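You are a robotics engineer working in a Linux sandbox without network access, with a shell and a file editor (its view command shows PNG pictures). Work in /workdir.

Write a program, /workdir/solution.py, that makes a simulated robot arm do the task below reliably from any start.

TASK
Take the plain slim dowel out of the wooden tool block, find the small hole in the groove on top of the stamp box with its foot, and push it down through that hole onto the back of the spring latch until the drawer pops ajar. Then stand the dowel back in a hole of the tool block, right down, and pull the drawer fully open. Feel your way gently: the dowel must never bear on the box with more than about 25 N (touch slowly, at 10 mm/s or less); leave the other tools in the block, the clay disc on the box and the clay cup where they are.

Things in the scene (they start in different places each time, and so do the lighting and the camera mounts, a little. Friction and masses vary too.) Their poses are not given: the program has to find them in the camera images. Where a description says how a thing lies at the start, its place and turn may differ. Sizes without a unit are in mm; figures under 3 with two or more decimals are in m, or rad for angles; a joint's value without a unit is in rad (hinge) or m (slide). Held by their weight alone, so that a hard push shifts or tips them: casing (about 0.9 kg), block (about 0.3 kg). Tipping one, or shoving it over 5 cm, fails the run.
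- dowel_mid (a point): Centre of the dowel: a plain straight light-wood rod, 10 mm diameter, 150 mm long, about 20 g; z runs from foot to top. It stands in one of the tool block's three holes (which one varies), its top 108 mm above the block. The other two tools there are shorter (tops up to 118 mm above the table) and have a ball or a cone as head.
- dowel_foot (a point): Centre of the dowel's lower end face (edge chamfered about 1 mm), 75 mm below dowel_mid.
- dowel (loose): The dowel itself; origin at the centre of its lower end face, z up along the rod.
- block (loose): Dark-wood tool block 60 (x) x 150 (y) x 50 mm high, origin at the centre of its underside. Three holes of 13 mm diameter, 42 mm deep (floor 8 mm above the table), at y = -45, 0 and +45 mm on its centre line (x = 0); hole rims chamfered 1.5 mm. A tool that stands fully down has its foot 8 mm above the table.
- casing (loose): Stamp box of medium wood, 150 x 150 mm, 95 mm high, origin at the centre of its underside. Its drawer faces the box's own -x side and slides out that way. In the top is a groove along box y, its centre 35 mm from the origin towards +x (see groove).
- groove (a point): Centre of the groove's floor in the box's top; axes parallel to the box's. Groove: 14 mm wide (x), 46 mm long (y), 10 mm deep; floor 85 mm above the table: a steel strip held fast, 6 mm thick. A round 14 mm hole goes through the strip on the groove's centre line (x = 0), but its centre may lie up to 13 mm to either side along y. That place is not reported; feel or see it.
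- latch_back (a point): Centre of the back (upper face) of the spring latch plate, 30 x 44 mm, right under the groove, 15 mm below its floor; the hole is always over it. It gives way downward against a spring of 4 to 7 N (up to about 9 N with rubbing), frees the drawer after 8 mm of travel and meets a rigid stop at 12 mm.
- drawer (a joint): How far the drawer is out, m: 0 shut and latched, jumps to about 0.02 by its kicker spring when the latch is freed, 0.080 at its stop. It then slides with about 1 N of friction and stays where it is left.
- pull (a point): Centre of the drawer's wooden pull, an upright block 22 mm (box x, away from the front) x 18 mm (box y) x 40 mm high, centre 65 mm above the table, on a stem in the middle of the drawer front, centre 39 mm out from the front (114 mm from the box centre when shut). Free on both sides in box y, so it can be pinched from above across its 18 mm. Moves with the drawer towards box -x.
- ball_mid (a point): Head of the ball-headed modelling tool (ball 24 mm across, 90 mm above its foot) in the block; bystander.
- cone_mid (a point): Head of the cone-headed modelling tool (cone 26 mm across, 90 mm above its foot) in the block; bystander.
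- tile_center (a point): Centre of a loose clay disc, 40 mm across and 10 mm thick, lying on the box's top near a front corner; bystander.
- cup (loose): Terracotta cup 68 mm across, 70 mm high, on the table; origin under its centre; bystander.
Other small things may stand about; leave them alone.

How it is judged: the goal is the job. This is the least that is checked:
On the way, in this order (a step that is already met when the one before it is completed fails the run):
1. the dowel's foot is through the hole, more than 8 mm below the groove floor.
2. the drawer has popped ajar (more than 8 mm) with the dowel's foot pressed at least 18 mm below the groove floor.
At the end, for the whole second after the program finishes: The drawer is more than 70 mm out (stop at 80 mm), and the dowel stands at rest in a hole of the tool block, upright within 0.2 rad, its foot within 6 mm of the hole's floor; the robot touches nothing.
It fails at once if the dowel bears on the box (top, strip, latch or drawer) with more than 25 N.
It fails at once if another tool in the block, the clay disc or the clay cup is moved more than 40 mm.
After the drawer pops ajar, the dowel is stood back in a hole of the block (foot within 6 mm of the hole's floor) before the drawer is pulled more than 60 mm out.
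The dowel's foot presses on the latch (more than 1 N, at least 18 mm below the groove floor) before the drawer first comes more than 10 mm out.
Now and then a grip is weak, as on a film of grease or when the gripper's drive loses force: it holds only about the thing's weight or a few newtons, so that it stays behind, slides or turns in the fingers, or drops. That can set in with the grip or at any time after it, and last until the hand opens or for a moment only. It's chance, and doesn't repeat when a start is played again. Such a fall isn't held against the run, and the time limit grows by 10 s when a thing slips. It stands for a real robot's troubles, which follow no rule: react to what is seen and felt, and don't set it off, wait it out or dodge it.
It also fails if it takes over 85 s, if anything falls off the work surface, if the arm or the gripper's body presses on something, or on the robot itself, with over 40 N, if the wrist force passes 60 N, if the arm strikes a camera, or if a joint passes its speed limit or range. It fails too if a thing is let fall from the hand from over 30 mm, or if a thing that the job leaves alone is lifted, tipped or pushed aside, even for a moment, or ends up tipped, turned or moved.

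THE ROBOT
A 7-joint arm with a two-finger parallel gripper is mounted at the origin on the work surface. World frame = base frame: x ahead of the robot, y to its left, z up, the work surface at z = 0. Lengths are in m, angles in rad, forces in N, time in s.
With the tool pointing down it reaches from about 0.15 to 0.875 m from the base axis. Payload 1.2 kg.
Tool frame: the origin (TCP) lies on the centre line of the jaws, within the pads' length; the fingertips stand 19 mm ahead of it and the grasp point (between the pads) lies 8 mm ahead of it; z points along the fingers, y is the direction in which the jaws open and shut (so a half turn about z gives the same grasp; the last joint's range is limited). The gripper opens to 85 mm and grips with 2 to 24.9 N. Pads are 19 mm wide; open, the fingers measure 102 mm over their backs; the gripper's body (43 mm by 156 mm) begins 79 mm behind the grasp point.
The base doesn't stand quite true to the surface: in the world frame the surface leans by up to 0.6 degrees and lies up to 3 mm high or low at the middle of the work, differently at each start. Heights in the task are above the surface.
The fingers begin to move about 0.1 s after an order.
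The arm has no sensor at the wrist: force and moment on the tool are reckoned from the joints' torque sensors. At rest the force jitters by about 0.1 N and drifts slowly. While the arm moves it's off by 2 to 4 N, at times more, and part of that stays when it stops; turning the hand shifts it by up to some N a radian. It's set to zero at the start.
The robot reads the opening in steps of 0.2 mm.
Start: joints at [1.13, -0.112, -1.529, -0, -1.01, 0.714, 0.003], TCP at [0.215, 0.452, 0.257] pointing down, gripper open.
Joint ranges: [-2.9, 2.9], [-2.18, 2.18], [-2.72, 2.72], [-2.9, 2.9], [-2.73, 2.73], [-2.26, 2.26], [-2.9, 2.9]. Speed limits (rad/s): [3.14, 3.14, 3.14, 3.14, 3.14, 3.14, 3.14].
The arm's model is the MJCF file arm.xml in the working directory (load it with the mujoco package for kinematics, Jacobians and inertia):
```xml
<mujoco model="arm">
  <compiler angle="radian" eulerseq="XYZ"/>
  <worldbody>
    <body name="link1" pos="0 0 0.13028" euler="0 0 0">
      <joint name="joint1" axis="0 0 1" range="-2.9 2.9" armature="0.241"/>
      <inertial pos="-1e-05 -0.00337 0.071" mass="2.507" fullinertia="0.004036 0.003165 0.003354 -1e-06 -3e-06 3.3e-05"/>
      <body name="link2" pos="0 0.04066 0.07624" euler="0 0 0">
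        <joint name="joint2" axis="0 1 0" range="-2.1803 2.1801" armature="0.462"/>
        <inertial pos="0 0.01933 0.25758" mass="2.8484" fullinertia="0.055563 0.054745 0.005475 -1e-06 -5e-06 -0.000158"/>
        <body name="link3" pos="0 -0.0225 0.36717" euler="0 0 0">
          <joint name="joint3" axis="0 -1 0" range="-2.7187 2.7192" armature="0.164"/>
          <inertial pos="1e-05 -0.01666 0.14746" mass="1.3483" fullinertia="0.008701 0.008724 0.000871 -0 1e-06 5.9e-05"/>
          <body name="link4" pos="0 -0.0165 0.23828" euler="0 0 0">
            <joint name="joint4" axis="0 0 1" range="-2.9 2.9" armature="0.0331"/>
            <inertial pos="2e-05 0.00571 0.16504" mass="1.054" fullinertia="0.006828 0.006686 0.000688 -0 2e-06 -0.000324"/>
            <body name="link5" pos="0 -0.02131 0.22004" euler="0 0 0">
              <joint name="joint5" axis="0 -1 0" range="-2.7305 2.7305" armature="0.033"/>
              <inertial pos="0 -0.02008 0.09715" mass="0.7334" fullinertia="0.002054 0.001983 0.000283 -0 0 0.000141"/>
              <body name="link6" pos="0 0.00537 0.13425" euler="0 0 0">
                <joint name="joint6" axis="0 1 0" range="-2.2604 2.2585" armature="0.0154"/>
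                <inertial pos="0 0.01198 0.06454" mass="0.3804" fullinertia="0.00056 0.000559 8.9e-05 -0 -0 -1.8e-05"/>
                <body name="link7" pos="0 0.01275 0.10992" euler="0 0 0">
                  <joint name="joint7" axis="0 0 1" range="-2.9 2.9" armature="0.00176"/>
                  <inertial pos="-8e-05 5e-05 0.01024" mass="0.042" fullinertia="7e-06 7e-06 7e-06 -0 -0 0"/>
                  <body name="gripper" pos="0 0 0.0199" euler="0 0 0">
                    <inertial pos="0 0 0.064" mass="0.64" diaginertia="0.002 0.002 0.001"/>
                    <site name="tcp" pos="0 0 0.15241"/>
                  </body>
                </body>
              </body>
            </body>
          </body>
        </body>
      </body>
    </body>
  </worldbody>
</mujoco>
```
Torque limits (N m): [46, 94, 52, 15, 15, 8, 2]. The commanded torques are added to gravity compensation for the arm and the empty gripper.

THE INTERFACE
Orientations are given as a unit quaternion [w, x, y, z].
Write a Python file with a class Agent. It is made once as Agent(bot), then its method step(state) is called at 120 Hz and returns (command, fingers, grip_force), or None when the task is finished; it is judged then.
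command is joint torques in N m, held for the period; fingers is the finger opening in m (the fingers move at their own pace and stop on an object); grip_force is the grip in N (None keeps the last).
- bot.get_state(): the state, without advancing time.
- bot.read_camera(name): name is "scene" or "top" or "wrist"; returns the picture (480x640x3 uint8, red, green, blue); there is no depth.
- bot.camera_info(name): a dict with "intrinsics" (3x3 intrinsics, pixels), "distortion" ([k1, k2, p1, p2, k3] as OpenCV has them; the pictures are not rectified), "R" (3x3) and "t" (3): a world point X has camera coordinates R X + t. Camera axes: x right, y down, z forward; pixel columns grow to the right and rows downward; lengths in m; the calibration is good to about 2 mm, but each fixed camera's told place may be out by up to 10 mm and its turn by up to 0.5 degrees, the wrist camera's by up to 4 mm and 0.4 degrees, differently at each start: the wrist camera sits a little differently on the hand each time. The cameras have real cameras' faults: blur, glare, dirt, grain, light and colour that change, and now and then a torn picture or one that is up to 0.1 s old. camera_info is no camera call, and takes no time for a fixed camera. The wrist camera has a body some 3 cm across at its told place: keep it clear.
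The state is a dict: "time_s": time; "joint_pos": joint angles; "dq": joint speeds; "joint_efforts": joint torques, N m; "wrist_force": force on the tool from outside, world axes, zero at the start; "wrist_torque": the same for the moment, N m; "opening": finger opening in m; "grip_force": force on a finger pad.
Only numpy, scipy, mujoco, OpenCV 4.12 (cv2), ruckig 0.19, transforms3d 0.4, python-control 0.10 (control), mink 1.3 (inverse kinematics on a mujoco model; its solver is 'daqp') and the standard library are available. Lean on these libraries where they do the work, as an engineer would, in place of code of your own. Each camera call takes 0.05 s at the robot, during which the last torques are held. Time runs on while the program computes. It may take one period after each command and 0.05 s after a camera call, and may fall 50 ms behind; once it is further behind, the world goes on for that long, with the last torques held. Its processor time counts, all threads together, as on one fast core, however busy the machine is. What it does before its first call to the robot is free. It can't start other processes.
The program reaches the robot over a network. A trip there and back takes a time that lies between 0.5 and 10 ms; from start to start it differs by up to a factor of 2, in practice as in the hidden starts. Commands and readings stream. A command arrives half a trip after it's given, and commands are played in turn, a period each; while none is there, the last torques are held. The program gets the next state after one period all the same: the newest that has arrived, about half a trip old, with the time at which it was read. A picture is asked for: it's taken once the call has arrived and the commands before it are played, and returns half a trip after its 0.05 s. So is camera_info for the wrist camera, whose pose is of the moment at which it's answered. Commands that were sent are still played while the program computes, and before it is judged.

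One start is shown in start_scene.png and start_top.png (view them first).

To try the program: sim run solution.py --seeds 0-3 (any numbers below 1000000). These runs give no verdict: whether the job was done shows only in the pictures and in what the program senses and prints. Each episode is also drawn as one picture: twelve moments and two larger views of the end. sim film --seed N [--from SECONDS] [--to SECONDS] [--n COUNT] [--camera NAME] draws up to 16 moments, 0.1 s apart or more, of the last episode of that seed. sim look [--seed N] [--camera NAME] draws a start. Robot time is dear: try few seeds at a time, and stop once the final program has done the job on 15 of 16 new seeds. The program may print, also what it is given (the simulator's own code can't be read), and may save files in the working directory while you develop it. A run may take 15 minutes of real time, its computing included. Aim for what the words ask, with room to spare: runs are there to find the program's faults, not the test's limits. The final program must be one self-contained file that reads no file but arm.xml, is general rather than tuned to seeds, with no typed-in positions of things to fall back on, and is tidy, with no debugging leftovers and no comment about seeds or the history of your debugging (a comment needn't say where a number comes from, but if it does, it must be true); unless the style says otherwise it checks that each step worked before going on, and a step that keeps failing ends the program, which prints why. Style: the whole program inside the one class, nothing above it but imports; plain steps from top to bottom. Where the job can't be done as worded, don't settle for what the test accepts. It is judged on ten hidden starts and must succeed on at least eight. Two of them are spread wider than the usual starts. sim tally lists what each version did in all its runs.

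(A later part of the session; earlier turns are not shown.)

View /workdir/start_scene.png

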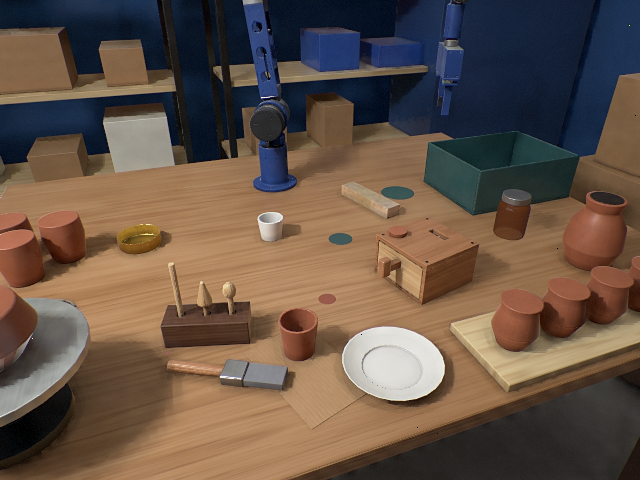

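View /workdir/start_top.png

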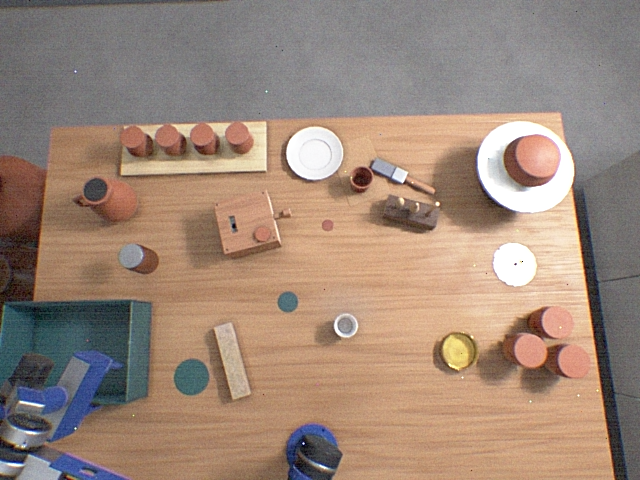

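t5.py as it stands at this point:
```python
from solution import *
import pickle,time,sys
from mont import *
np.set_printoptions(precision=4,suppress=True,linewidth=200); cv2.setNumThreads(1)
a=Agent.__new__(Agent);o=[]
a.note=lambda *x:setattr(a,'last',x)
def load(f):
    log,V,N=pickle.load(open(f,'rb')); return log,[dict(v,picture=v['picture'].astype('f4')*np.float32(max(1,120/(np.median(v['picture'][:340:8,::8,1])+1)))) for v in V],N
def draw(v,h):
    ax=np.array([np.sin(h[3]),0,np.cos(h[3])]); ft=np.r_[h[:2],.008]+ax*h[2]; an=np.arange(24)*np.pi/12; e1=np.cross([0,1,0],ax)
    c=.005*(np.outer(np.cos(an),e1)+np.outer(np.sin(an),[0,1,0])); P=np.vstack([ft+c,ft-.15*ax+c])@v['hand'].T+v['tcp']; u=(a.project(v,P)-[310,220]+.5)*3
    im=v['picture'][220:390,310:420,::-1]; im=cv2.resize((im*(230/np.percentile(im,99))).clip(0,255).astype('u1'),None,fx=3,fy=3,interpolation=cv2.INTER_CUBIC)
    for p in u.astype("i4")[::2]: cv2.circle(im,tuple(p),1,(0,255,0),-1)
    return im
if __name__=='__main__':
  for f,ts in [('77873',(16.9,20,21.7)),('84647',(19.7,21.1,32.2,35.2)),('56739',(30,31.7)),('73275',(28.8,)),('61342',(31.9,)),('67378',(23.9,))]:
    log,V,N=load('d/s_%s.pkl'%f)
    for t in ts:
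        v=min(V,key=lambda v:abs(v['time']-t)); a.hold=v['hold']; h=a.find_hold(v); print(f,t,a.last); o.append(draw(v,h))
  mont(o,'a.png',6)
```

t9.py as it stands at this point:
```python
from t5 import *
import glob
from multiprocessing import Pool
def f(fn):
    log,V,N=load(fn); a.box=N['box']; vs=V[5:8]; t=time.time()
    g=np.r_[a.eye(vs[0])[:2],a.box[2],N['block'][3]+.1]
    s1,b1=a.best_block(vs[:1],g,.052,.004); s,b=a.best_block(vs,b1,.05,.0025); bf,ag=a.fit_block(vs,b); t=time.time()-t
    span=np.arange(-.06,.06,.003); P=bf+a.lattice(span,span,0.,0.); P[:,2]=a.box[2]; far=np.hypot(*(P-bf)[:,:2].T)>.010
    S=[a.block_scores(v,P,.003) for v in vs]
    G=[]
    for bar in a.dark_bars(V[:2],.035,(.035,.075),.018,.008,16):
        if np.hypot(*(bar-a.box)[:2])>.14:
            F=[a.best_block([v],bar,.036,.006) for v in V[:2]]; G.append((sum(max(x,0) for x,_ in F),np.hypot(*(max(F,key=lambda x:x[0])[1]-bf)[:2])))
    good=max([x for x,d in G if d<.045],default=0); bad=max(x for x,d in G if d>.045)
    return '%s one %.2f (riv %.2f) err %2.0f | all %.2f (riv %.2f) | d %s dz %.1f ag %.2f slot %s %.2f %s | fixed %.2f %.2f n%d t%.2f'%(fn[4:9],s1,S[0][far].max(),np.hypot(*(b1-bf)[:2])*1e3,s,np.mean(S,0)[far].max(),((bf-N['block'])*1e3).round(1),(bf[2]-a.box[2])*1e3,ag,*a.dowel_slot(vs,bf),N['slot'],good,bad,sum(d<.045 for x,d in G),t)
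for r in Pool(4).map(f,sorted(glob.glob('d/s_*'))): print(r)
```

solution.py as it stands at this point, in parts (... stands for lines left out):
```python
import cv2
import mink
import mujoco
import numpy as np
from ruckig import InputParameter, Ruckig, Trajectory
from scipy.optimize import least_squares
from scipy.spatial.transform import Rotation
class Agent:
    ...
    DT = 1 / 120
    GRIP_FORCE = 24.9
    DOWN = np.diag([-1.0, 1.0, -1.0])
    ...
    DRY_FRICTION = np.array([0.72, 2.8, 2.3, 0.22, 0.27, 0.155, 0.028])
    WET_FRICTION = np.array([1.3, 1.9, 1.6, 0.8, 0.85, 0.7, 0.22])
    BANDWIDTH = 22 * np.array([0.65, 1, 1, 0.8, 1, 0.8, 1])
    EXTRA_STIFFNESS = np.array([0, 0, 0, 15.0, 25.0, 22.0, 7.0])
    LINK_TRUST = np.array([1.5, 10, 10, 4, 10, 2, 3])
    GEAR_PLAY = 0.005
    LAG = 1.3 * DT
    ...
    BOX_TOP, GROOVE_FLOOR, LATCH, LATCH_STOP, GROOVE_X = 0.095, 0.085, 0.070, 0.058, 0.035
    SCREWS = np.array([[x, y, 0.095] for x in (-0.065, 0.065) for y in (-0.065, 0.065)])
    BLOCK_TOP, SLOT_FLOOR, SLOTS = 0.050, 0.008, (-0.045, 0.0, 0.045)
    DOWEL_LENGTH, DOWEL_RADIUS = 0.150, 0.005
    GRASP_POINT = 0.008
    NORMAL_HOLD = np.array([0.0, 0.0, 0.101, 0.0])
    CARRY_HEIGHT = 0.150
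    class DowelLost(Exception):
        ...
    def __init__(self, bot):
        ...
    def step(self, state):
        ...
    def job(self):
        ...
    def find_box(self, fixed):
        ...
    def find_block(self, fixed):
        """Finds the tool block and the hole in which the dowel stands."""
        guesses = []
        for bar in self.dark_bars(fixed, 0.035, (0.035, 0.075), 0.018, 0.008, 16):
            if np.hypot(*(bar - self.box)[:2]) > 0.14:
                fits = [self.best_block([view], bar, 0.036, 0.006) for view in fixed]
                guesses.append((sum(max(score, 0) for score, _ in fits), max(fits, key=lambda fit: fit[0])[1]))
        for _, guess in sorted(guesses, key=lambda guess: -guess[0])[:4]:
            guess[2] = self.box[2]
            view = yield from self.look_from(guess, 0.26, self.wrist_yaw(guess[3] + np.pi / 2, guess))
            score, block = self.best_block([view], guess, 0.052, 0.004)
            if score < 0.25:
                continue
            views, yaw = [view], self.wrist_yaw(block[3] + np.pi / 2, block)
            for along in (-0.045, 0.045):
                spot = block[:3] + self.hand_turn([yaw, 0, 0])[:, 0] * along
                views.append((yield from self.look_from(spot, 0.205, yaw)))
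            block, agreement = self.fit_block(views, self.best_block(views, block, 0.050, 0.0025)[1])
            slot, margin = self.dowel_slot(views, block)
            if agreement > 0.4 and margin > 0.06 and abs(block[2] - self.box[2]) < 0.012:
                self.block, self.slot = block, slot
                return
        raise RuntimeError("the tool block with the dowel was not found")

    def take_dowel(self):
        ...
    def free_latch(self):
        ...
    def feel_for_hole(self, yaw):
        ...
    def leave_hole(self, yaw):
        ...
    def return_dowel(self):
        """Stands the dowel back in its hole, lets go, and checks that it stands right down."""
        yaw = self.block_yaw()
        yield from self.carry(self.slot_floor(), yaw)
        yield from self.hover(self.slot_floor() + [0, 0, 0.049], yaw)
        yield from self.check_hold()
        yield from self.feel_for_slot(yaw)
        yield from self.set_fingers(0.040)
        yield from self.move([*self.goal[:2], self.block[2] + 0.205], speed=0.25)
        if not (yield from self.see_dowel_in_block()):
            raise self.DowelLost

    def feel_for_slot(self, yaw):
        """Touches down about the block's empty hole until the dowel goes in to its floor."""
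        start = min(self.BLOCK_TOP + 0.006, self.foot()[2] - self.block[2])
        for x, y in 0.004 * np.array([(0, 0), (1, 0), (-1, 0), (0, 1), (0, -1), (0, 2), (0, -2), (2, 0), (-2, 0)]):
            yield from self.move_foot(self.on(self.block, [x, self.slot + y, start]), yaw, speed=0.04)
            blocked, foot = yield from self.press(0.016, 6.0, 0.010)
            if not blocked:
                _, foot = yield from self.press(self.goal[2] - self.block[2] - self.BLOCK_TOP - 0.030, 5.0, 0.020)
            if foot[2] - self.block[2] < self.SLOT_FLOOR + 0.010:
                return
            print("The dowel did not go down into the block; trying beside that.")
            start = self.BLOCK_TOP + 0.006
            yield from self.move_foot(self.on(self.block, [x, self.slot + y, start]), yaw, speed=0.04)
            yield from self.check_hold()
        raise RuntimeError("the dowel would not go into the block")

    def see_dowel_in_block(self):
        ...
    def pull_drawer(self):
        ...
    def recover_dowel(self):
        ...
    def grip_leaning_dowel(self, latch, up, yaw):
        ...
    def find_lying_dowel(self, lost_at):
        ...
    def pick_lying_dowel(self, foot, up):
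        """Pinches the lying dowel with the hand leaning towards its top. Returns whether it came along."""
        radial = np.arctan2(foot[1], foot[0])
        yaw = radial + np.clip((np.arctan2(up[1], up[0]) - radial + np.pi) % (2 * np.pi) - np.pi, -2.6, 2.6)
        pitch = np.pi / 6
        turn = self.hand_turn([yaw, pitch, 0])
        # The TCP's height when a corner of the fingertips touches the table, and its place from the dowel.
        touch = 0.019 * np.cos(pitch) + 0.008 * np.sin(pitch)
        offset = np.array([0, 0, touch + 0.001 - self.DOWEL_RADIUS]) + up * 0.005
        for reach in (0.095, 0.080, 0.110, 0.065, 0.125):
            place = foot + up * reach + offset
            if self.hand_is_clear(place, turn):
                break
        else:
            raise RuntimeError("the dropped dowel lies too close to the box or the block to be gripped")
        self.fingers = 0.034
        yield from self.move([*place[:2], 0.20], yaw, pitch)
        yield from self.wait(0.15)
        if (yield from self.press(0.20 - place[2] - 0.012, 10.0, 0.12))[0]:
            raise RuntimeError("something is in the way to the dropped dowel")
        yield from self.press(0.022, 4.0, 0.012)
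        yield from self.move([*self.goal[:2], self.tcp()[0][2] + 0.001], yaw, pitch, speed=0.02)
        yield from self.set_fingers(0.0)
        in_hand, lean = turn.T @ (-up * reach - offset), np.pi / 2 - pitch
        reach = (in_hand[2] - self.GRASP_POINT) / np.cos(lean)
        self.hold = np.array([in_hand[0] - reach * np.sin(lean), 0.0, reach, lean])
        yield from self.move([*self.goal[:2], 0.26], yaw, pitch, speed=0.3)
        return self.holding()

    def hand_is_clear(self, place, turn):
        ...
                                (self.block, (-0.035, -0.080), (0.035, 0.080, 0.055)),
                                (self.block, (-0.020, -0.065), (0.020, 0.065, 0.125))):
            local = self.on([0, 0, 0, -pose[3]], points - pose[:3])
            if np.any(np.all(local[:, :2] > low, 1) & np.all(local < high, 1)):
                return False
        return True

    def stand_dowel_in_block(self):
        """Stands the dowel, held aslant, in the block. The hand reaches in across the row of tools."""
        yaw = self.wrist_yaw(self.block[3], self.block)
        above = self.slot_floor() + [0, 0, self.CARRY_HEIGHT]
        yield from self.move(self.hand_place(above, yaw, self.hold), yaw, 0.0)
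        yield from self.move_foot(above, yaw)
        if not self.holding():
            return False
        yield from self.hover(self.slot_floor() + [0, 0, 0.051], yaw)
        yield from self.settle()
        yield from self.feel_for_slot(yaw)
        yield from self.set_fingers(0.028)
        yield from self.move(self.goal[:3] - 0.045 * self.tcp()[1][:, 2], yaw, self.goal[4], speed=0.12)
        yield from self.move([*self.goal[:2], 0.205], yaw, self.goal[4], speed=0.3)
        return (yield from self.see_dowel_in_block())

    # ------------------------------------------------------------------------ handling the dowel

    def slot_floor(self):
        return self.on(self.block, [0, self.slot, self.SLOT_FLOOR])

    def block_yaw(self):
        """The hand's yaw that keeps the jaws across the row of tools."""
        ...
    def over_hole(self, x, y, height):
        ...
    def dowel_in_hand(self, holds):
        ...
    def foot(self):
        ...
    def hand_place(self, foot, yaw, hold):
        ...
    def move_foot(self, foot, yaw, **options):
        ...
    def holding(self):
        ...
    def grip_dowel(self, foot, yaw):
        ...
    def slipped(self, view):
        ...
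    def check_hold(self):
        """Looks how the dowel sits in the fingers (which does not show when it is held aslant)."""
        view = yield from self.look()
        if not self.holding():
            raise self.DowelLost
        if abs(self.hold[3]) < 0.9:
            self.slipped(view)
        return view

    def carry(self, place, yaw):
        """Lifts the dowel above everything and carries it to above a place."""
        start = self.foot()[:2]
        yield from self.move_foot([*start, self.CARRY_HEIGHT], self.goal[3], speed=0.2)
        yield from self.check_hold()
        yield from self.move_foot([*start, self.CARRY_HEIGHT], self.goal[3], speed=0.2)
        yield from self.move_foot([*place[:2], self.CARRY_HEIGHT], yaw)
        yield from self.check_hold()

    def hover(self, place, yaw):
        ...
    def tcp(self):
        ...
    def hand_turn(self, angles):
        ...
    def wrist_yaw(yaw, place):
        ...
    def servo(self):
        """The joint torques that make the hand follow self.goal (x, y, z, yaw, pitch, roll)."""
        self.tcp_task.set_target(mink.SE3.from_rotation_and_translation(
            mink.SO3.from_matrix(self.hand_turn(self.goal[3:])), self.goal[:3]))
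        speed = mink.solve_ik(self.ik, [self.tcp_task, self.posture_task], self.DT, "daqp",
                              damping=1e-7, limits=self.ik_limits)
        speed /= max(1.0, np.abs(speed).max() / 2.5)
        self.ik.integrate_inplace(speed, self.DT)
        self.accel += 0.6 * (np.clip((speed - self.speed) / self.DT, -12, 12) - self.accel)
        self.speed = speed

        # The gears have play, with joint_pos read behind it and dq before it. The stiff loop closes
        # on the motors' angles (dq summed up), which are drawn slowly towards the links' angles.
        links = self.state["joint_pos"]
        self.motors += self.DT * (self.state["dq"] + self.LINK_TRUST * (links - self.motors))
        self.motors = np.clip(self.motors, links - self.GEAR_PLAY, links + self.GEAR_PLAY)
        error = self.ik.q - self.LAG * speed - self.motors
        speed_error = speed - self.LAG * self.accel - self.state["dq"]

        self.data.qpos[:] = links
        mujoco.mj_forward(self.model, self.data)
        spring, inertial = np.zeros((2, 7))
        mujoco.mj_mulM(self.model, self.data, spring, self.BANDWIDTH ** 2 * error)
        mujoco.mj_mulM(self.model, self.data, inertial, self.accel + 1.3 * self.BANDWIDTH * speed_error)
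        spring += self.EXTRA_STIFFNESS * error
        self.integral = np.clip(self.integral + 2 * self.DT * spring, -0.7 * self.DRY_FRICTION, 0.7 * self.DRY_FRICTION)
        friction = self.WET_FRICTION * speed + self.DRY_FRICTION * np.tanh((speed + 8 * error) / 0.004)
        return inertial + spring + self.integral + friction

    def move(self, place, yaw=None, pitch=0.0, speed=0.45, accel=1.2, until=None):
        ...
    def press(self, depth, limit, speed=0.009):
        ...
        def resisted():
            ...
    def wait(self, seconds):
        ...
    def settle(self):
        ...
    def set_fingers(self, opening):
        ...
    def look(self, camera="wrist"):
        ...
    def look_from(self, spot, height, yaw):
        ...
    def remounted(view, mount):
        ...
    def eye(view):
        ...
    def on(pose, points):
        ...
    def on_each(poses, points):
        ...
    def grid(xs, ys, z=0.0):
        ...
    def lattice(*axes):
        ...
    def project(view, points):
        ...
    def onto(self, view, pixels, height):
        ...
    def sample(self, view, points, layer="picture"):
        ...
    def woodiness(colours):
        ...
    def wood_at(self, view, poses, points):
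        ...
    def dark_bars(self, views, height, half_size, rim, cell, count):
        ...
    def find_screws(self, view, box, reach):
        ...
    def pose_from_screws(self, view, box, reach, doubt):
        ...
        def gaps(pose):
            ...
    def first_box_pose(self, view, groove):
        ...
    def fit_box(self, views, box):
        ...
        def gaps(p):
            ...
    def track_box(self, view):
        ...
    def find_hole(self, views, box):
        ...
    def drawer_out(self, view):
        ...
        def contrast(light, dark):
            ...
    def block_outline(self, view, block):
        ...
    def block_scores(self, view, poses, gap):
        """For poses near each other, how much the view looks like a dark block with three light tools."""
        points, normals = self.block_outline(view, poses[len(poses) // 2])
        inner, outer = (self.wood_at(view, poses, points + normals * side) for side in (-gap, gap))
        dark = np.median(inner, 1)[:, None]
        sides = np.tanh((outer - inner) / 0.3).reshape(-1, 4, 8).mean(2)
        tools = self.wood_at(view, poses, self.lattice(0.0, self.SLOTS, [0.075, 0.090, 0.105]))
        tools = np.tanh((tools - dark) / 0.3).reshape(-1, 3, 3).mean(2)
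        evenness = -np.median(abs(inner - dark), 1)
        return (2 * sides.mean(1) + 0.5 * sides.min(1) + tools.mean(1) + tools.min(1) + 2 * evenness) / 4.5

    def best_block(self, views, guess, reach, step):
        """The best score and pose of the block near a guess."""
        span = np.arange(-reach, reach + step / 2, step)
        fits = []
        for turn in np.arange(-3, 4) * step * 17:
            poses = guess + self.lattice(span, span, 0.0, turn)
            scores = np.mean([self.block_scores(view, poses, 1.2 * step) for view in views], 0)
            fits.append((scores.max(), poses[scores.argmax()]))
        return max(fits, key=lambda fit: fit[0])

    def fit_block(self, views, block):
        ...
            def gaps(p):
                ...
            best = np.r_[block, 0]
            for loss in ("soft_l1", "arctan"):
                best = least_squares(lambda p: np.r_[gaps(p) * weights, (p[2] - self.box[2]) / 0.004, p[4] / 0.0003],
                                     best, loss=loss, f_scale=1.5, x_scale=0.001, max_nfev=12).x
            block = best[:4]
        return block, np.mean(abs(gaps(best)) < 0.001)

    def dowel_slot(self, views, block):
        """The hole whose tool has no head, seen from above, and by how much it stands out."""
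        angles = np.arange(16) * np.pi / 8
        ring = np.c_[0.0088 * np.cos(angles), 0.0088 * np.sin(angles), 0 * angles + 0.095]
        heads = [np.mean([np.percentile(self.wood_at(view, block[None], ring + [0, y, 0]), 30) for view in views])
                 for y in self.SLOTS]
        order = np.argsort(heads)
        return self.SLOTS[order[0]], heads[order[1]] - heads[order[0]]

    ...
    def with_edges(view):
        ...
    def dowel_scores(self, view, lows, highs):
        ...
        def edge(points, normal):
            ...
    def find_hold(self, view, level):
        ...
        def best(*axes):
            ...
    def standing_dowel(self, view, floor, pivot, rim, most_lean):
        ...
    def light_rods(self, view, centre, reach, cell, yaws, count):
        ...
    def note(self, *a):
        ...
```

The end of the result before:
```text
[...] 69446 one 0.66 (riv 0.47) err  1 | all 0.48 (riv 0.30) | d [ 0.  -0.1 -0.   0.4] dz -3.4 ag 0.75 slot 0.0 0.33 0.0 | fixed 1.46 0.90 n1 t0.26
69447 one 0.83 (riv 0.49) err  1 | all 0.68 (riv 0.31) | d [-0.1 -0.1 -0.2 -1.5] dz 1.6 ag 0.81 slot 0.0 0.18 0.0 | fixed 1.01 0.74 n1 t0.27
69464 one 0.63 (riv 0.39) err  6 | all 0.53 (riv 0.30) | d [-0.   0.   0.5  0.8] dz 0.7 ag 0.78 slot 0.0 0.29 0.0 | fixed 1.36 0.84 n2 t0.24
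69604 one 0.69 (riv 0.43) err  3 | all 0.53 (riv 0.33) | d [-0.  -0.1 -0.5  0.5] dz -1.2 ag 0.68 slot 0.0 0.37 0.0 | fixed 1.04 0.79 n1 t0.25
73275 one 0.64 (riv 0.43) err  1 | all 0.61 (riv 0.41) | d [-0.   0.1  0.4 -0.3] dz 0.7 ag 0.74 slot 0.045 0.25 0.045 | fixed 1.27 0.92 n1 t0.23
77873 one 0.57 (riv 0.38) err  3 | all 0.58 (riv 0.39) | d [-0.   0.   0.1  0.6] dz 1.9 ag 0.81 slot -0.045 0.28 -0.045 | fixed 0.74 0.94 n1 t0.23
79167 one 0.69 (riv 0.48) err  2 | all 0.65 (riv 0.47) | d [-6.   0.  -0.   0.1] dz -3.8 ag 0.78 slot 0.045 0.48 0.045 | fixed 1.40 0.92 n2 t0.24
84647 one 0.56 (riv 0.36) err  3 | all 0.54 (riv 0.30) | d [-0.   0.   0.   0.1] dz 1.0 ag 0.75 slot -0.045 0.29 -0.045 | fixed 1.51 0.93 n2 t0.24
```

```bash
cd /workdir; cat > t10.py <<'E'
from t5 import *
import glob
from multiprocessing import Pool
def parts(view,poses,gap):
    self=a
    points, normals = self.block_outline(view, poses[len(poses) // 2])
    inner, outer = (self.wood_at(view, poses, points + normals * side) for side in (-gap, gap))
    dark = np.median(inner, 1)[:, None]
    sides = np.tanh((outer - inner) / 0.3).reshape(-1, 4, 8).mean(2)
    tools = self.wood_at(view, poses, self.lattice(0.0, self.SLOTS, [0.075, 0.090, 0.105]))
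    tools = np.tanh((tools - dark) / 0.3).reshape(-1, 3, 3).mean(2)
    top=self.sample(view,self.on_each(poses,self.lattice([-.02,.02],np.linspace(-.065,.065,6),.05))); w=self.woodiness(top)
    hue=np.log((top[...,0]+10)/(top[...,1]+10)); hue=np.median(hue,1)
    tab=view['picture'][200:340:4,100:540:4]; th=np.median(np.log((tab[...,0]+10)/(tab[...,1]+10)))
    return np.c_[sides.mean(1),sides.min(1),tools.mean(1),tools.min(1),-np.median(abs(inner-dark),1),-np.maximum(w-dark-.1,0).mean(1),-np.maximum(abs(hue-th)-.15,0), -np.median(abs(outer-np.median(outer,1)[:,None]),1)]
def f(fn):
    if 'fix' in fn:
        D=pickle.load(open(fn[0],'rb')); V=[dict(D[c][1],picture=cv2.GaussianBlur(np.median(D[c][0],0).astype('f4'),(0,0),.6)) for c in ['top','scene']]; tr=np.array(fn[2]); box=a.dark_bars(V,.095,(.008,.024),.026,.004,1)[0]
    else:
        log,V,N=load(fn[0]); V=V[:2]; tr=N['block'][:2]+([.013,-.033] if '64227' in fn[0] else 0); box=N['box']
    out=[]; span=np.arange(-.036,.037,.006)
    for n,bar in enumerate(a.dark_bars(V,.035,(.035,.075),.018,.008,16)):
        if np.hypot(*(bar-box)[:2])<.14: continue
        out.append((np.hypot(*(bar[:2]-tr)),bar,[np.vstack([parts(v,bar+a.lattice(span,span,0.,t),.0072) for t in np.arange(-3,4)*.1]) for v in V],n))
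    return out
T=[(.43,-.17),(.43,-.23),(.64,-.22),(.45,-.355),(.57,-.19),(.43,-.28),(.53,-.175),(.64,-.205),(.52,-.23),(.595,-.245),(.435,-.39),(.507,-.357),(.48,-.187),(.48,-.30),(.5,-.34),(.545,-.185),(.54,-.15),(.57,-.295),(.49,-.295),(.53,-.245)]
L=[(x,'fix',t) for x,t in zip(sorted(glob.glob('d/fix*')),T)]+[('d/s_%s.pkl'%k,) for k in '56739 58711 58786 58825 58889 58942 59513 60301 64227 64687 65004'.split()]
R=Pool(4).map(f,L)
print([min([o[3] for o in r if o[0]<.06],default=99) for r in R])
for W in [(2,.5,1,1,2,0,0,0),(2,1,1,0,2,0,0,0),(2,1,1,0,2,4,0,0),(2,1,1,0,2,4,4,0),(2,1,.7,.3,2,4,4,2),(2,.5,1,.5,2,4,4,2),(2,.5,1,.5,2,8,6,3),(2,.5,1,1,2,6,4,2)]:
    M=[]
    for r in R:
        s=[(sum(max((p@np.array(W)).max()/sum(W[:4]),0) for p in o[2]),o[0],o[1]) for o in r]
        b=max([x for x in s if x[1]>.09],key=lambda x:x[0]); M.append((max([x[0] for x in s if x[1]<.09],default=0)-b[0],*b[2][:2]))
    M=np.array(sorted(M)); print(W,M[:6,0].round(2),np.median(M[:,0]).round(2),M[:3,1:].round(2).tolist())
E
python t10.py
```

```text
[1, 0, 0, 3, 0, 0, 0, 4, 2, 0, 0, 2, 2, 1, 1, 0, 5, 0, 0, 1, 1, 0, 0, 1, 0, 2, 0, 0, 1, 0, 0]
(2, 0.5, 1, 1, 2, 0, 0, 0) [-0.2   0.1   0.1   0.14  0.15  0.21] 0.46 [[0.32, -0.6], [0.29, -0.58], [0.57, -0.58]]
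(2, 1, 1, 0, 2, 0, 0, 0) [0.12 0.18 0.25 0.27 0.31 0.32] 0.5 [[0.57, -0.58], [0.19, 0.6], [0.32, -0.6]]
(2, 1, 1, 0, 2, 4, 0, 0) [0.28 0.3  0.31 0.32 0.33 0.38] 0.59 [[0.36, 0.06], [0.68, -0.21], [0.57, -0.58]]
(2, 1, 1, 0, 2, 4, 4, 0) [0.28 0.3  0.31 0.33 0.38 0.41] 0.63 [[0.36, 0.06], [0.68, -0.21], [0.57, -0.58]]
(2, 1, 0.7, 0.3, 2, 4, 4, 2) [0.25 0.32 0.34 0.34 0.37 0.45] 0.68 [[0.67, -0.27], [0.3, -0.53], [0.68, -0.21]]
(2, 0.5, 1, 0.5, 2, 4, 4, 2) [0.25 0.32 0.33 0.34 0.37 0.4 ] 0.64 [[0.57, -0.58], [0.3, -0.53], [0.68, -0.21]]
(2, 0.5, 1, 0.5, 2, 8, 6, 3) [0.25 0.28 0.32 0.33 0.38 0.41] 0.66 [[0.72, -0.34], [0.67, -0.27], [0.7, -0.18]]
(2, 0.5, 1, 1, 2, 6, 4, 2) [0.24 0.24 0.3  0.31 0.33 0.35] 0.62 [[0.36, -0.62], [0.32, -0.6], [0.7, -0.18]]
```

```bash
cd /workdir; python - <<'E'
s=open('solution.py').read()
def rep(a,b):
    global s
    assert s.count(a)==1,a
    s=s.replace(a,b)
def between(a,b,c):
    global s
    i=s.index(a);j=s.index(b,i); s=s[:i]+c+s[j:]
between("        evenness = -np","    def best_block(",'''        top = self.wood_at(view, poses, self.lattice([-0.020, 0.020], np.linspace(-0.065, 0.065, 6), self.BLOCK_TOP))
        blotches = np.maximum(top - dark - 0.1, 0).mean(1) + 0.5 * np.median(abs(inner - dark), 1)
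        return (2 * sides.mean(1) + 0.8 * sides.min(1) + 0.8 * tools.mean(1) + 0.4 * tools.min(1)) / 4 - blotches

''')
rep("np.abs(speed).max() / 2.5","np.abs(speed).max() / 2.2")
between("    def stand_dowel_in_block(","    # ------------------------------------------------------------------------ handling",'''    def stand_dowel_in_block(self):
        """Stands the dowel, held aslant, in the block. The hand reaches in sideways, from the box's side."""
        towards_box = np.sign(self.block[0] * self.box[1] - self.block[1] * self.box[0])
        yaw = np.arctan2(self.block[1], self.block[0]) - 1.1 * towards_box
        above = self.slot_floor() + [0, 0, 0.135]
        yield from self.move(self.hand_place(above, yaw, self.hold) + [0, 0, 0.020], yaw, -0.4)
        yield from self.move_foot(above, yaw)
        if not self.holding():
            return False
        yield from self.hover(self.slot_floor() + [0, 0, 0.051], yaw)
        yield from self.settle()
        yield from self.feel_for_slot(yaw)
        yield from self.set_fingers(0.028)
        yield from self.move(self.goal[:3] - 0.045 * self.tcp()[1][:, 2], yaw, self.goal[4], speed=0.15)
        yield from self.move([*self.goal[:2], 0.21], yaw, -0.5, speed=0.3)
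        return (yield from self.see_dowel_in_block())

''')
rep("for reach in (0.095, 0.080, 0.110, 0.065, 0.125):","for reach in (0.110, 0.125, 0.100):")
rep("touch = 0.019 * np.cos(pitch) + 0.008 * np.sin(pitch)","touch = 0.019 * np.cos(pitch) + 0.007 * np.sin(pitch)")
rep("touch + 0.001 - self.DOWEL_RADIUS","touch - self.DOWEL_RADIUS")
rep('''        yield from self.move([*self.goal[:2], self.tcp()[0][2] + 0.001], yaw, pitch, speed=0.02)
''','')
rep("yield from self.press(0.20 - place[2] - 0.012, 10.0, 0.12))[0]","yield from self.press(0.16 - place[2] - 0.010, 10.0, 0.12))[0]")
rep('''        yield from self.move([*place[:2], 0.20], yaw, pitch)
        yield from self.wait(0.15)
''','''        yield from self.move([*place[:2], 0.19], yaw, pitch)
        yield from self.move([*place[:2], 0.16], yaw, pitch)
''')
rep("yield from self.press(0.022, 4.0, 0.012)","yield from self.press(0.022, 3.5, 0.015)")
rep("yield from self.move([*self.goal[:2], 0.26], yaw, pitch, speed=0.3)","yield from self.move([*self.goal[:2], 0.22], yaw, pitch, speed=0.3)")
between("        for x, y in 0.004 * np.array","        raise RuntimeError(\"the dowel would not go",'''        for x, y in [(0, 0), (1, 0), (-1, 0), (2, 0), (-2, 0), (0, 1), (0, -1), (3, 0), (-3, 0)]:
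            spot = self.on([*self.on(self.block, [0, self.slot, 0]), yaw], [0.0045 * x, 0.0045 * y, 0])
            yield from self.move_foot(spot + [0, 0, start], yaw, speed=0.05)
            blocked, foot = yield from self.press(0.020, 5.0, 0.012)
            if not blocked:
                _, foot = yield from self.press(self.goal[2] - self.block[2] - self.BLOCK_TOP - 0.030, 5.0, 0.022)
            if foot[2] - self.block[2] < self.SLOT_FLOOR + 0.012:
                return
            print("The dowel did not go down into the block; trying beside that.")
            start = self.BLOCK_TOP + 0.005
            yield from self.move_foot(spot + [0, 0, start], yaw, speed=0.05)
            if abs(self.hold[3]) < 0.9:
                yield from self.check_hold()
''')
rep('''        """Looks how the dowel sits in the fingers (which does not show when it is held aslant)."""''','''        """Looks how the dowel sits in the fingers, and returns the view."""''')
rep('''        if abs(self.hold[3]) < 0.9:
            self.slipped(view)
''','''        self.slipped(view)
''')
rep('''        yield from self.move_foot([*place[:2], self.CARRY_HEIGHT], yaw)
        yield from self.check_hold()
''','''        yield from self.move_foot([*place[:2], self.CARRY_HEIGHT], yaw)
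        return (yield from self.check_hold())
''')
rep('''        """Lifts the dowel above everything and carries it to above a place."""''','''        """Lifts the dowel above everything, carries it to above a place, and returns the view from there."""''')
rep('''        yield from self.carry(self.slot_floor(), yaw)
''','''        self.block = self.track_block((yield from self.carry(self.slot_floor(), yaw)))
''')
rep('''    def dowel_slot(''','''    def track_block(self, view):
        """The block's pose, moved to where a view shows its empty hole if it has clearly been nudged."""
        span = np.arange(-0.010, 0.0101, 0.0005)
        poses = self.block + self.lattice(span, span, 0.0, 0.0)
        angles = np.arange(12) * np.pi / 6
        ring = np.c_[np.cos(angles), np.sin(angles), 0 * angles]
        inner, outer = (np.log(self.sample(view, self.on_each(poses, r * ring + [0, self.slot, self.BLOCK_TOP])).mean(-1) + 10)
                        for r in (0.004, 0.010))
        contrast = np.percentile(outer - inner, 20, axis=1)
        best = poses[contrast.argmax()]
        self.note("slot", contrast.max(), best - self.block)
        return best if contrast.max() > 0.25 and np.linalg.norm(best - self.block) > 0.002 else self.block

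    def dowel_slot(''')
open('solution.py','w').write(s)
E
python t9.py | cut -c1-170 | awk '{print}' | sort -k10 | head -40
cat > t11.py <<'E'
from t5 import *
import glob
for fn in sorted(glob.glob('d/s_*')):
    log,V,N=load(fn); a.block=N['block'];a.slot=N['slot']; a.box=N['box']
    c=[v for v in V if v['time']>27 and v['tcp'][1]<0 and v['tcp'][2]>.24 and v['opening']<.012]
    r=[]
    if c: a.track_block(c[-1]); r=np.hstack(a.last[1:])[:3].round(4)
    rng=np.random.default_rng(0); S=[]
    for v in V[2:6]:
        for k in range(3):
            g=np.r_[a.eye(v)[:2]+rng.uniform(-.2,.2,2),0,rng.uniform(0,3)]
            if np.hypot(*(g-a.block)[:2])>.16: S.append(a.best_block([v],g,.052,.004)[0])
    print(fn,r,'false',np.max(S).round(2))
E
python t11.py
cat > t12.py <<'E'
from t5 import *
log,V,N=load(sys.argv[1]); a.camera_offset=np.array([-.0755,.0226,-.1322]); o=[]
for v in V:
    if .007<v['opening']<.013 and float(sys.argv[2])<v['time'] and len(o)<6:
        a.hold=v['hold']; h=a.find_hold(v,.085 if v['tcp'][1]>0 else .05); print(v['time'],a.last); o.append(draw(v,h))
mont(o,'a.png',6)
E
ls -t d | head
```

```text
54651 one 0.32 (riv 0.14) err  5 | all 0.33 (riv 0.13) | d [-0.  -0.  -0.3 -1. ] dz -2.2 ag 0.50 slot -0.045 0.26 -0.045 | fixed 0.83 0.51 n1 t0.29
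64227 one 0.43 (riv 0.21) err  4 | all 0.33 (riv 0.18) | d [ 13.3 -32.8  20.4  17.6] dz -3.3 ag 0.78 slot 0.045 0.49 0.0 | fixed 1.06 0.51 n1 t0.28
65004 one 0.44 (riv 0.15) err  3 | all 0.34 (riv 0.14) | d [0.1 0.1 0.4 0.6] dz 2.7 ag 0.65 slot 0.0 0.33 0.0 | fixed 1.03 0.65 n2 t0.29
64687 one 0.59 (riv 0.25) err  4 | all 0.38 (riv 0.18) | d [ 0.   0.   0.2 -0.1] dz 0.5 ag 0.73 slot 0.0 0.26 0.0 | fixed 1.19 0.49 n2 t0.27
69446 one 0.55 (riv 0.29) err  1 | all 0.43 (riv 0.21) | d [ 0.  -0.1 -0.   0.4] dz -3.4 ag 0.75 slot 0.0 0.33 0.0 | fixed 1.36 0.57 n1 t0.28
61342 one 0.41 (riv 0.23) err  3 | all 0.43 (riv 0.25) | d [ 0.   0.  -0.1  0.4] dz 2.0 ag 0.74 slot 0.045 0.19 0.045 | fixed 1.31 0.50 n2 t0.35
58942 one 0.44 (riv 0.25) err  3 | all 0.43 (riv 0.26) | d [-0.1 -0.1  0.3  0.2] dz 2.6 ag 0.81 slot 0.045 0.15 0.045 | fixed 1.31 0.50 n2 t0.28
56739 one 0.57 (riv 0.32) err  2 | all 0.45 (riv 0.27) | d [ 0.  -0.1  0.1  0.1] dz -2.4 ag 0.68 slot 0.0 0.30 0.0 | fixed 0.97 0.34 n2 t0.29
69464 one 0.56 (riv 0.34) err  0 | all 0.46 (riv 0.22) | d [-0.   0.1  0.2  0.6] dz 0.4 ag 0.78 slot 0.0 0.29 0.0 | fixed 1.23 0.56 n2 t0.27
59803 one 0.58 (riv 0.33) err  1 | all 0.46 (riv 0.28) | d [ 0.  -0.1  0.4  0.5] dz -2.6 ag 0.65 slot 0.0 0.29 0.0 | fixed 0.97 0.34 n2 t0.28
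67378 one 0.48 (riv 0.18) err  2 | all 0.47 (riv 0.20) | d [-0.2  0.  -0.2 -3.5] dz -1.7 ag 0.53 slot 0.045 0.20 0.045 | fixed 1.11 0.49 n1 t0.28
69604 one 0.62 (riv 0.30) err  3 | all 0.47 (riv 0.23) | d [-0.1 -0.1 -0.5 -0.4] dz -1.1 ag 0.65 slot 0.0 0.37 0.0 | fixed 0.99 0.56 n1 t0.28
54647 one 0.58 (riv 0.17) err  4 | all 0.48 (riv 0.12) | d [-0.1 -0.1 -0.3 -0.4] dz -1.2 ag 0.65 slot 0.0 0.30 0.0 | fixed 0.90 0.63 n1 t0.28
69363 one 0.54 (riv 0.26) err  2 | all 0.49 (riv 0.13) | d [-0.1 -0.  -0.1 -0.6] dz 1.4 ag 0.64 slot 0.0 0.36 0.0 | fixed 0.65 0.36 n1 t0.27
58889 one 0.47 (riv 0.16) err  1 | all 0.49 (riv 0.18) | d [ -1.1   0.5   0.4 -18.3] dz 0.4 ag 0.57 slot 0.045 0.19 0.045 | fixed 1.11 0.49 n1 t0.30
68779 one 0.59 (riv 0.14) err  2 | all 0.50 (riv 0.15) | d [-0.1  0.2  0.   0.3] dz -3.4 ag 0.68 slot -0.045 0.37 -0.045 | fixed 0.99 0.70 n1 t0.29
84647 one 0.54 (riv 0.24) err  3 | all 0.50 (riv 0.24) | d [ 0.  -0.   0.  -0.5] dz 1.0 ag 0.75 slot -0.045 0.29 -0.045 | fixed 1.44 0.68 n2 t0.29
59513 one 0.54 (riv 0.24) err  3 | all 0.50 (riv 0.24) | d [-0.  -0.1 -0.   1. ] dz 0.7 ag 0.73 slot -0.045 0.28 -0.045 | fixed 1.44 0.68 n2 t0.28
73275 one 0.52 (riv 0.27) err  1 | all 0.51 (riv 0.28) | d [-0.   0.1  0.4 -0.3] dz 0.7 ag 0.74 slot 0.045 0.25 0.045 | fixed 1.02 0.57 n1 t0.26
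58711 one 0.52 (riv 0.28) err  1 | all 0.51 (riv 0.28) | d [-0.  -0.  -0.1  0.1] dz 2.1 ag 0.74 slot 0.045 0.24 0.045 | fixed 1.02 0.57 n1 t0.27
58825 one 0.66 (riv 0.19) err  3 | all 0.53 (riv 0.10) | d [-0.1  0.  -0.1  0.4] dz 1.2 ag 0.72 slot 0.0 0.30 0.0 | fixed 1.18 0.51 n1 t0.28
58786 one 0.55 (riv 0.30) err  3 | all 0.53 (riv 0.30) | d [ 0.  -0.   0.1 -0.3] dz 2.3 ag 0.77 slot -0.045 0.29 -0.045 | fixed 0.88 0.59 n1 t0.26
69440 one 0.51 (riv 0.29) err  1 | all 0.53 (riv 0.31) | d [ 0.   0.   0.3 -0.6] dz -1.1 ag 0.70 slot 0.045 0.51 0.045 | fixed 1.23 0.64 n1 t0.43
77873 one 0.57 (riv 0.29) err  3 | all 0.55 (riv 0.29) | d [-0.   0.   0.1  0.6] dz 1.9 ag 0.81 slot -0.045 0.28 -0.045 | fixed 0.88 0.59 n1 t0.27
79167 one 0.64 (riv 0.40) err  2 | all 0.59 (riv 0.41) | d [-6.   0.  -0.   0.1] dz -3.8 ag 0.78 slot 0.045 0.48 0.045 | fixed 1.30 0.57 n2 t0.26
60301 one 0.64 (riv 0.43) err  2 | all 0.59 (riv 0.42) | d [-6.  -0.  -0.1  0.3] dz -3.6 ag 0.80 slot 0.045 0.49 0.045 | fixed 1.30 0.57 n2 t0.27
54677 one 0.62 (riv 0.24) err  2 | all 0.61 (riv 0.19) | d [ 0.  -0.   0.1 -0.4] dz 0.5 ag 0.78 slot -0.045 0.34 -0.045 | fixed 1.29 0.61 n1 t0.27
54617 one 0.77 (riv 0.35) err  1 | all 0.65 (riv 0.31) | d [ 0.   0.  -0.1  0.6] dz -4.2 ag 0.82 slot 0.0 0.40 0.0 | fixed 1.37 0.56 n1 t0.39
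69441 one 0.77 (riv 0.17) err  2 | all 0.66 (riv 0.12) | d [0.  0.  0.3 1.3] dz -5.3 ag 0.84 slot 0.0 0.34 0.0 | fixed 1.29 0.59 n1 t0.25
69447 one 0.79 (riv 0.28) err  1 | all 0.67 (riv 0.19) | d [-0.1 -0.1 -0.2 -1.5] dz 1.6 ag 0.81 slot 0.0 0.18 0.0 | fixed 0.97 0.59 n1 t0.28
d/s_54617.pkl [ 1.3472  0.     -0.0005] false 0.19
d/s_54647.pkl [ 1.1868  0.001  -0.002 ] false 0.2
d/s_54651.pkl [ 0.7755  0.0005 -0.002 ] false 0.13
d/s_54677.pkl [ 0.8894 -0.0005 -0.001 ] false 0.17
d/s_56739.pkl [ 0.7119  0.0005 -0.0005] false 0.13
d/s_58711.pkl [ 0.8711  0.001  -0.0015] false 0.23
d/s_58786.pkl [] false 0.22
d/s_58825.pkl [] false 0.17
d/s_58889.pkl [ 1.7316  0.0005 -0.0005] false 0.23
d/s_58942.pkl [] false 0.2
d/s_59513.pkl [] false 0.21
d/s_59803.pkl [ 0.7069  0.     -0.0005] false 0.13
d/s_60301.pkl [ 1.2846 -0.005  -0.0005] false 0.18
d/s_61342.pkl [] false 0.23
d/s_64227.pkl [] false 0.18
d/s_64687.pkl [] false 0.18
d/s_65004.pkl [ 1.2088 -0.0035 -0.003 ] false 0.2
d/s_67378.pkl [ 1.5107  0.0005 -0.0015] false 0.22
d/s_68779.pkl [ 1.1015  0.0005 -0.0025] false 0.14
d/s_69363.pkl [ 0.4822 -0.0005 -0.0015] false 0.14
d/s_69440.pkl [1.3622 0.     0.    ] false 0.16
d/s_69441.pkl [ 1.7376 -0.0005 -0.0005] false 0.27
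d/s_69446.pkl [ 0.3362 -0.0005 -0.001 ] false 0.2
d/s_69447.pkl [ 1.7346 -0.001  -0.001 ] false 0.23
d/s_69464.pkl [ 1.0819 -0.0005 -0.0015] false 0.21
d/s_69604.pkl [ 1.0509 -0.0015 -0.002 ] false 0.27
d/s_73275.pkl [ 0.9104  0.0005 -0.0005] false 0.24
d/s_77873.pkl [] false 0.23
d/s_79167.pkl [ 1.2718 -0.005   0.    ] false 0.18
d/s_84647.pkl [] false 0.21
s_65004.pkl
s_64687.pkl
s_64227.pkl
s_56739.pkl
s_84647.pkl
s_79167.pkl
s_73275.pkl
s_67378.pkl
s_61342.pkl
s_60301.pkl
```

```bash
cd /workdir; sed -i 's/np.linalg.norm(best - self.block) > 0.002/np.linalg.norm(best - self.block) > 0.003/; s/            if score < 0.25:/            if score < 0.2:/' solution.py; cat solution.py dev.txt > f_G.py; sed "s/@@/G/" fault.txt >> f_G.py; sim run f_G.py --seeds 31-34 | grep -v -e ' box \[' -e bscore -e printed: 
```

```text
seed 31: ran (22.57 s, 0.93 s of it while the program computed)
  peaks (forces smoothed over 0.04 s; joint_speed as a share of its limit): {'wrist_N': 1.7, 'joint_speed': 0.7}
    12.4 block [0.3527, -0.3291, -0.0017, 0.3804, 0.7083, 0.045, 0.0574]
    Giving up: the tool block with the dowel was not found
    d/s_89684.pkl
seed 32: ran (79.95 s, 2.47 s of it while the program computed)
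  peaks (forces smoothed over 0.04 s; joint_speed as a share of its limit): {'wrist_N': 12.79, 'joint_speed': 0.66}
    12.7 block [0.5567, -0.1294, 0.0026, 0.2573, 0.7292, 0.0, 0.3127]
    16.6 hold [0.0004, 0.0, 0.1007, 0.0, 0.7609]
    INJECT loose 18.5917
    17.8 hold [0.0006, 0.0, 0.1048, -0.005, 0.7083]
    The dowel has left the fingers.
    22.2 rod [0.6974, 0.5522, 0.1107, 0.0079, 1.5708]
    24.0 near [0.9655, 0.5526, 0.1398, 0.0079, 1.5908]
    28.8 press [3.5, -0.0751]
    39.2 press [5.0, 0.0097]
    43.4 stands [0.9401, 0.8881, 0.0, -0.0138, 0.0]
    46.6 hold [-0.0002, 0.0, 0.1024, -0.02, 0.7617]
    47.8 hold [0.0, 0.0, 0.1025, -0.017, 0.7183]
    50.2 hold [-0.0022, 0.0, 0.0999, 0.01, 0.5231]
    51.2 hold [-0.001, 0.0, 0.101, 0.0, 0.6548]
    57.7 press [13.0, 0.0572]
    59.0 hold [-0.0014, 0.0, 0.101, 0.0, 0.6495]
    59.0 drawer [0.0235, 0.8212, 0.8713, 0.9999]
    60.0 hold [-0.0014, 0.0, 0.101, 0.0, 0.5411]
    62.3 hold [-0.0006, 0.0, 0.0972, -0.012, 0.7064]
    62.3 slot [1.068, 0.0015, -0.0005, 0.0, 0.0]
    63.8 hold [0.0, 0.0, 0.1025, -0.017, 0.7377]
    67.8 press [5.0, 0.0083]
    69.2 stands [0.9591, 0.9556, 0.0, -0.0138, 0.0]
    72.0 drawer [0.0245, 0.9808, 0.9843, 1.0]
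    78.2 drawer [0.079, 0.9317, 0.9446, 0.9836]
    Done: the drawer is open and the dowel stands in the block.
    d/s_90780.pkl
seed 33: ran (25.97 s, 1.22 s of it while the program computed)
  peaks (forces smoothed over 0.04 s; joint_speed as a share of its limit): {'wrist_N': 1.94, 'joint_speed': 0.66}
    13.3 block [0.5552, -0.2586, -0.0015, 2.8979, 0.6979, 0.045, 0.1728]
    17.2 hold [0.0, 0.0, 0.103, 0.03, 0.7228]
    INJECT loose 19.2167
    18.4 hold [-0.0006, 0.0, 0.1022, 0.025, 0.7113]
    The dowel has left the fingers.
    22.6 rod [0.9098, 0.565, -0.0281, 0.0033, 1.4835]
    24.4 near [0.9894, 0.5673, -0.0254, 0.0033, 1.4635]
    Giving up: the dropped dowel lies too close to the box or the block to be gripped
    d/s_89776.pkl
seed 34: ran (79.49 s, 2.44 s of it while the program computed)
  peaks (forces smoothed over 0.04 s; joint_speed as a share of its limit): {'wrist_N': 12.48, 'joint_speed': 0.67}
    12.3 block [0.5001, -0.2051, -0.0027, 0.0188, 0.6562, 0.0, 0.3112]
    16.1 hold [0.0, 0.0, 0.1022, -0.005, 0.9781]
    INJECT loose 18.1083
    17.4 hold [-0.0004, 0.0, 0.1018, -0.012, 1.004]
    The dowel has left the fingers.
    21.6 rod [0.9529, 0.4832, 0.0429, 0.0034, 1.6581]
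    23.3 near [0.9746, 0.4811, 0.0438, 0.0034, 1.6381]
    28.0 press [3.5, -0.0751]
    38.3 press [5.0, 0.011]
    42.5 stands [0.9501, 0.7541, 0.0208, -0.0277, 0.004]
    45.8 hold [0.0004, 0.0, 0.1037, -0.015, 0.9385]
    47.0 hold [-0.0006, 0.0, 0.1024, -0.01, 0.9507]
    49.4 hold [0.0008, -0.001, 0.1042, -0.015, 0.7128]
    50.5 hold [-0.0018, -0.0005, 0.1007, 0.0, 0.6877]
    56.9 press [13.0, 0.057]
    58.2 hold [-0.0034, 0.0, 0.1, 0.005, 0.698]
    58.2 drawer [0.023, 0.9411, 0.9545, 0.9942]
    59.2 hold [-0.0018, -0.0005, 0.1011, 0.002, 0.6836]
    61.6 hold [0.0006, 0.0, 0.104, -0.025, 0.9427]
    61.6 slot [1.2443, 0.001, -0.0015, 0.0, 0.0]
    63.1 hold [0.0006, 0.0, 0.104, -0.017, 0.909]
    67.1 press [5.0, 0.0082]
    68.5 stands [0.9661, 0.7417, 0.0138, -0.0208, 0.0]
    71.3 drawer [0.0235, 0.9888, 0.9939, 1.0]
    77.7 drawer [0.0805, 0.9834, 0.983, 0.9947]
    Done: the drawer is open and the dowel stands in the block.
    d/s_90830.pkl
seed 31 drawn, picture: /workdir/pics/film_61_31.png
seed 32 drawn, picture: /workdir/pics/film_61_32.png
seed 33 drawn, picture: /workdir/pics/film_61_33.png
seed 34 drawn, picture: /workdir/pics/film_61_34.png
4 run
```

```bash
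cd /workdir; cat > t13.py <<'E'
from t5 import *
import glob
np.set_printoptions(precision=2)
for fn in sorted(glob.glob('d/s_*')):
    log,V,N=load(fn); a.box=N['box']; vs=V[5:8]; b=N['block']
    if b is None or '64227' in fn: b=np.array([.3527,-.3291,-.0017,.3804]); 
    if fn[4:9] in('60301','79167'): continue
    an=np.arange(16)*np.pi/8; ring=np.c_[np.cos(an),np.sin(an),0*an]
    H=np.array([[[np.percentile(a.wood_at(v,b[None],ring*.0088+[0,y,.095]),p) for y in a.SLOTS] for v in vs] for p in (30,50)]).mean(1)
    F=[]
    E=[a.with_edges(v) for v in vs]
    l=np.arange(-6,7)*.012; x,y=a.lattice(l,l).T; ups=np.c_[x,y,np.sqrt(1-x*x-y*y)]
    for sl in a.SLOTS:
        m=a.on(b,[0,sl,.029]); T=[]
        for v in E:
            tops=m+ups*.129
            P=tops[:,None]+ring*.005; u=a.project(v,P)-a.project(v,tops)[:,None]; n=np.arctan2(u[...,1],u[...,0]); e=a.sample(v,P,'edges')
            T.append((e[...,0]*np.cos(2*n)+e[...,1]*np.sin(2*n)).mean(1))
        F.append(np.mean(T,0).max())
    F=np.array(F); k=a.SLOTS.index(N['slot']) if N['slot'] is not None and '64227' not in fn else 2
    mg=lambda s:(s[k]-np.delete(s,k).max()).round(2)
    print(fn,mg(-H[0]),mg(-H[1]),mg(F),F,mg(F-H[1]))
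    if '89684' in fn: mont([v['picture'][40:340,220:460,::-1].clip(0,255).astype('u1') for v in vs],'a.png',3,2)
E
python t13.py
```

View /workdir/a.png

```text
d/s_54617.pkl 0.41 0.39 0.6 [0.21 0.86 0.26] 0.98
d/s_54647.pkl 0.3 0.42 0.5 [0.18 0.77 0.27] 0.93
d/s_54651.pkl 0.26 0.41 0.49 [0.78 0.28 0.2 ] 0.9
d/s_54677.pkl 0.34 0.43 0.52 [0.77 0.24 0.17] 1.02
d/s_56739.pkl 0.3 0.37 0.59 [0.26 0.85 0.18] 0.97
d/s_58711.pkl 0.24 0.37 0.53 [0.2  0.18 0.73] 0.92
d/s_58786.pkl 0.29 0.39 0.5 [0.76 0.19 0.26] 0.96
d/s_58825.pkl 0.31 0.5 0.53 [0.28 0.81 0.26] 1.03
d/s_58889.pkl 0.21 0.33 0.49 [0.35 0.34 0.83] 0.82
d/s_58942.pkl 0.15 0.06 0.5 [0.18 0.24 0.74] 0.61
d/s_59513.pkl 0.28 0.44 0.54 [0.77 0.23 0.21] 0.99
d/s_59803.pkl 0.28 0.35 0.6 [0.25 0.86 0.19] 0.95
d/s_61342.pkl 0.19 0.04 0.53 [0.2  0.21 0.74] 0.58
d/s_64227.pkl 0.54 -0.06 0.31 [0.44 0.29 0.75] 0.31
d/s_64687.pkl 0.26 0.36 0.47 [0.17 0.73 0.25] 0.92
d/s_65004.pkl 0.33 0.22 0.51 [0.25 0.79 0.27] 0.73
d/s_67378.pkl 0.21 0.35 0.45 [0.33 0.31 0.77] 0.81
d/s_68779.pkl 0.38 0.32 0.45 [0.75 0.29 0.21] 0.78
d/s_69363.pkl 0.36 0.43 0.59 [0.27 0.85 0.23] 1.02
d/s_69440.pkl 0.51 0.4 0.55 [0.23 0.21 0.77] 0.95
d/s_69441.pkl 0.34 0.45 0.55 [0.34 0.88 0.23] 0.99
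d/s_69446.pkl 0.33 0.36 0.64 [0.22 0.87 0.23] 1.01
d/s_69447.pkl 0.17 0.23 0.52 [0.28 0.81 0.27] 0.76
d/s_69464.pkl 0.29 0.33 0.53 [0.17 0.75 0.22] 0.9
d/s_69604.pkl 0.37 0.35 0.57 [0.23 0.8  0.2 ] 0.95
d/s_73275.pkl 0.26 0.36 0.58 [0.2  0.17 0.78] 0.97
d/s_77873.pkl 0.28 0.39 0.51 [0.77 0.2  0.26] 0.96
d/s_84647.pkl 0.29 0.45 0.55 [0.78 0.24 0.2 ] 1.01
d/s_89684.pkl 0.06 -0.15 0.46 [0.22 0.25 0.71] 0.31
d/s_89776.pkl 0.17 0.3 0.55 [0.22 0.26 0.81] 0.86
d/s_90780.pkl 0.31 0.39 0.4 [0.17 0.72 0.33] 0.91
d/s_90830.pkl 0.31 0.31 0.62 [0.2  0.82 0.2 ] 0.93
```

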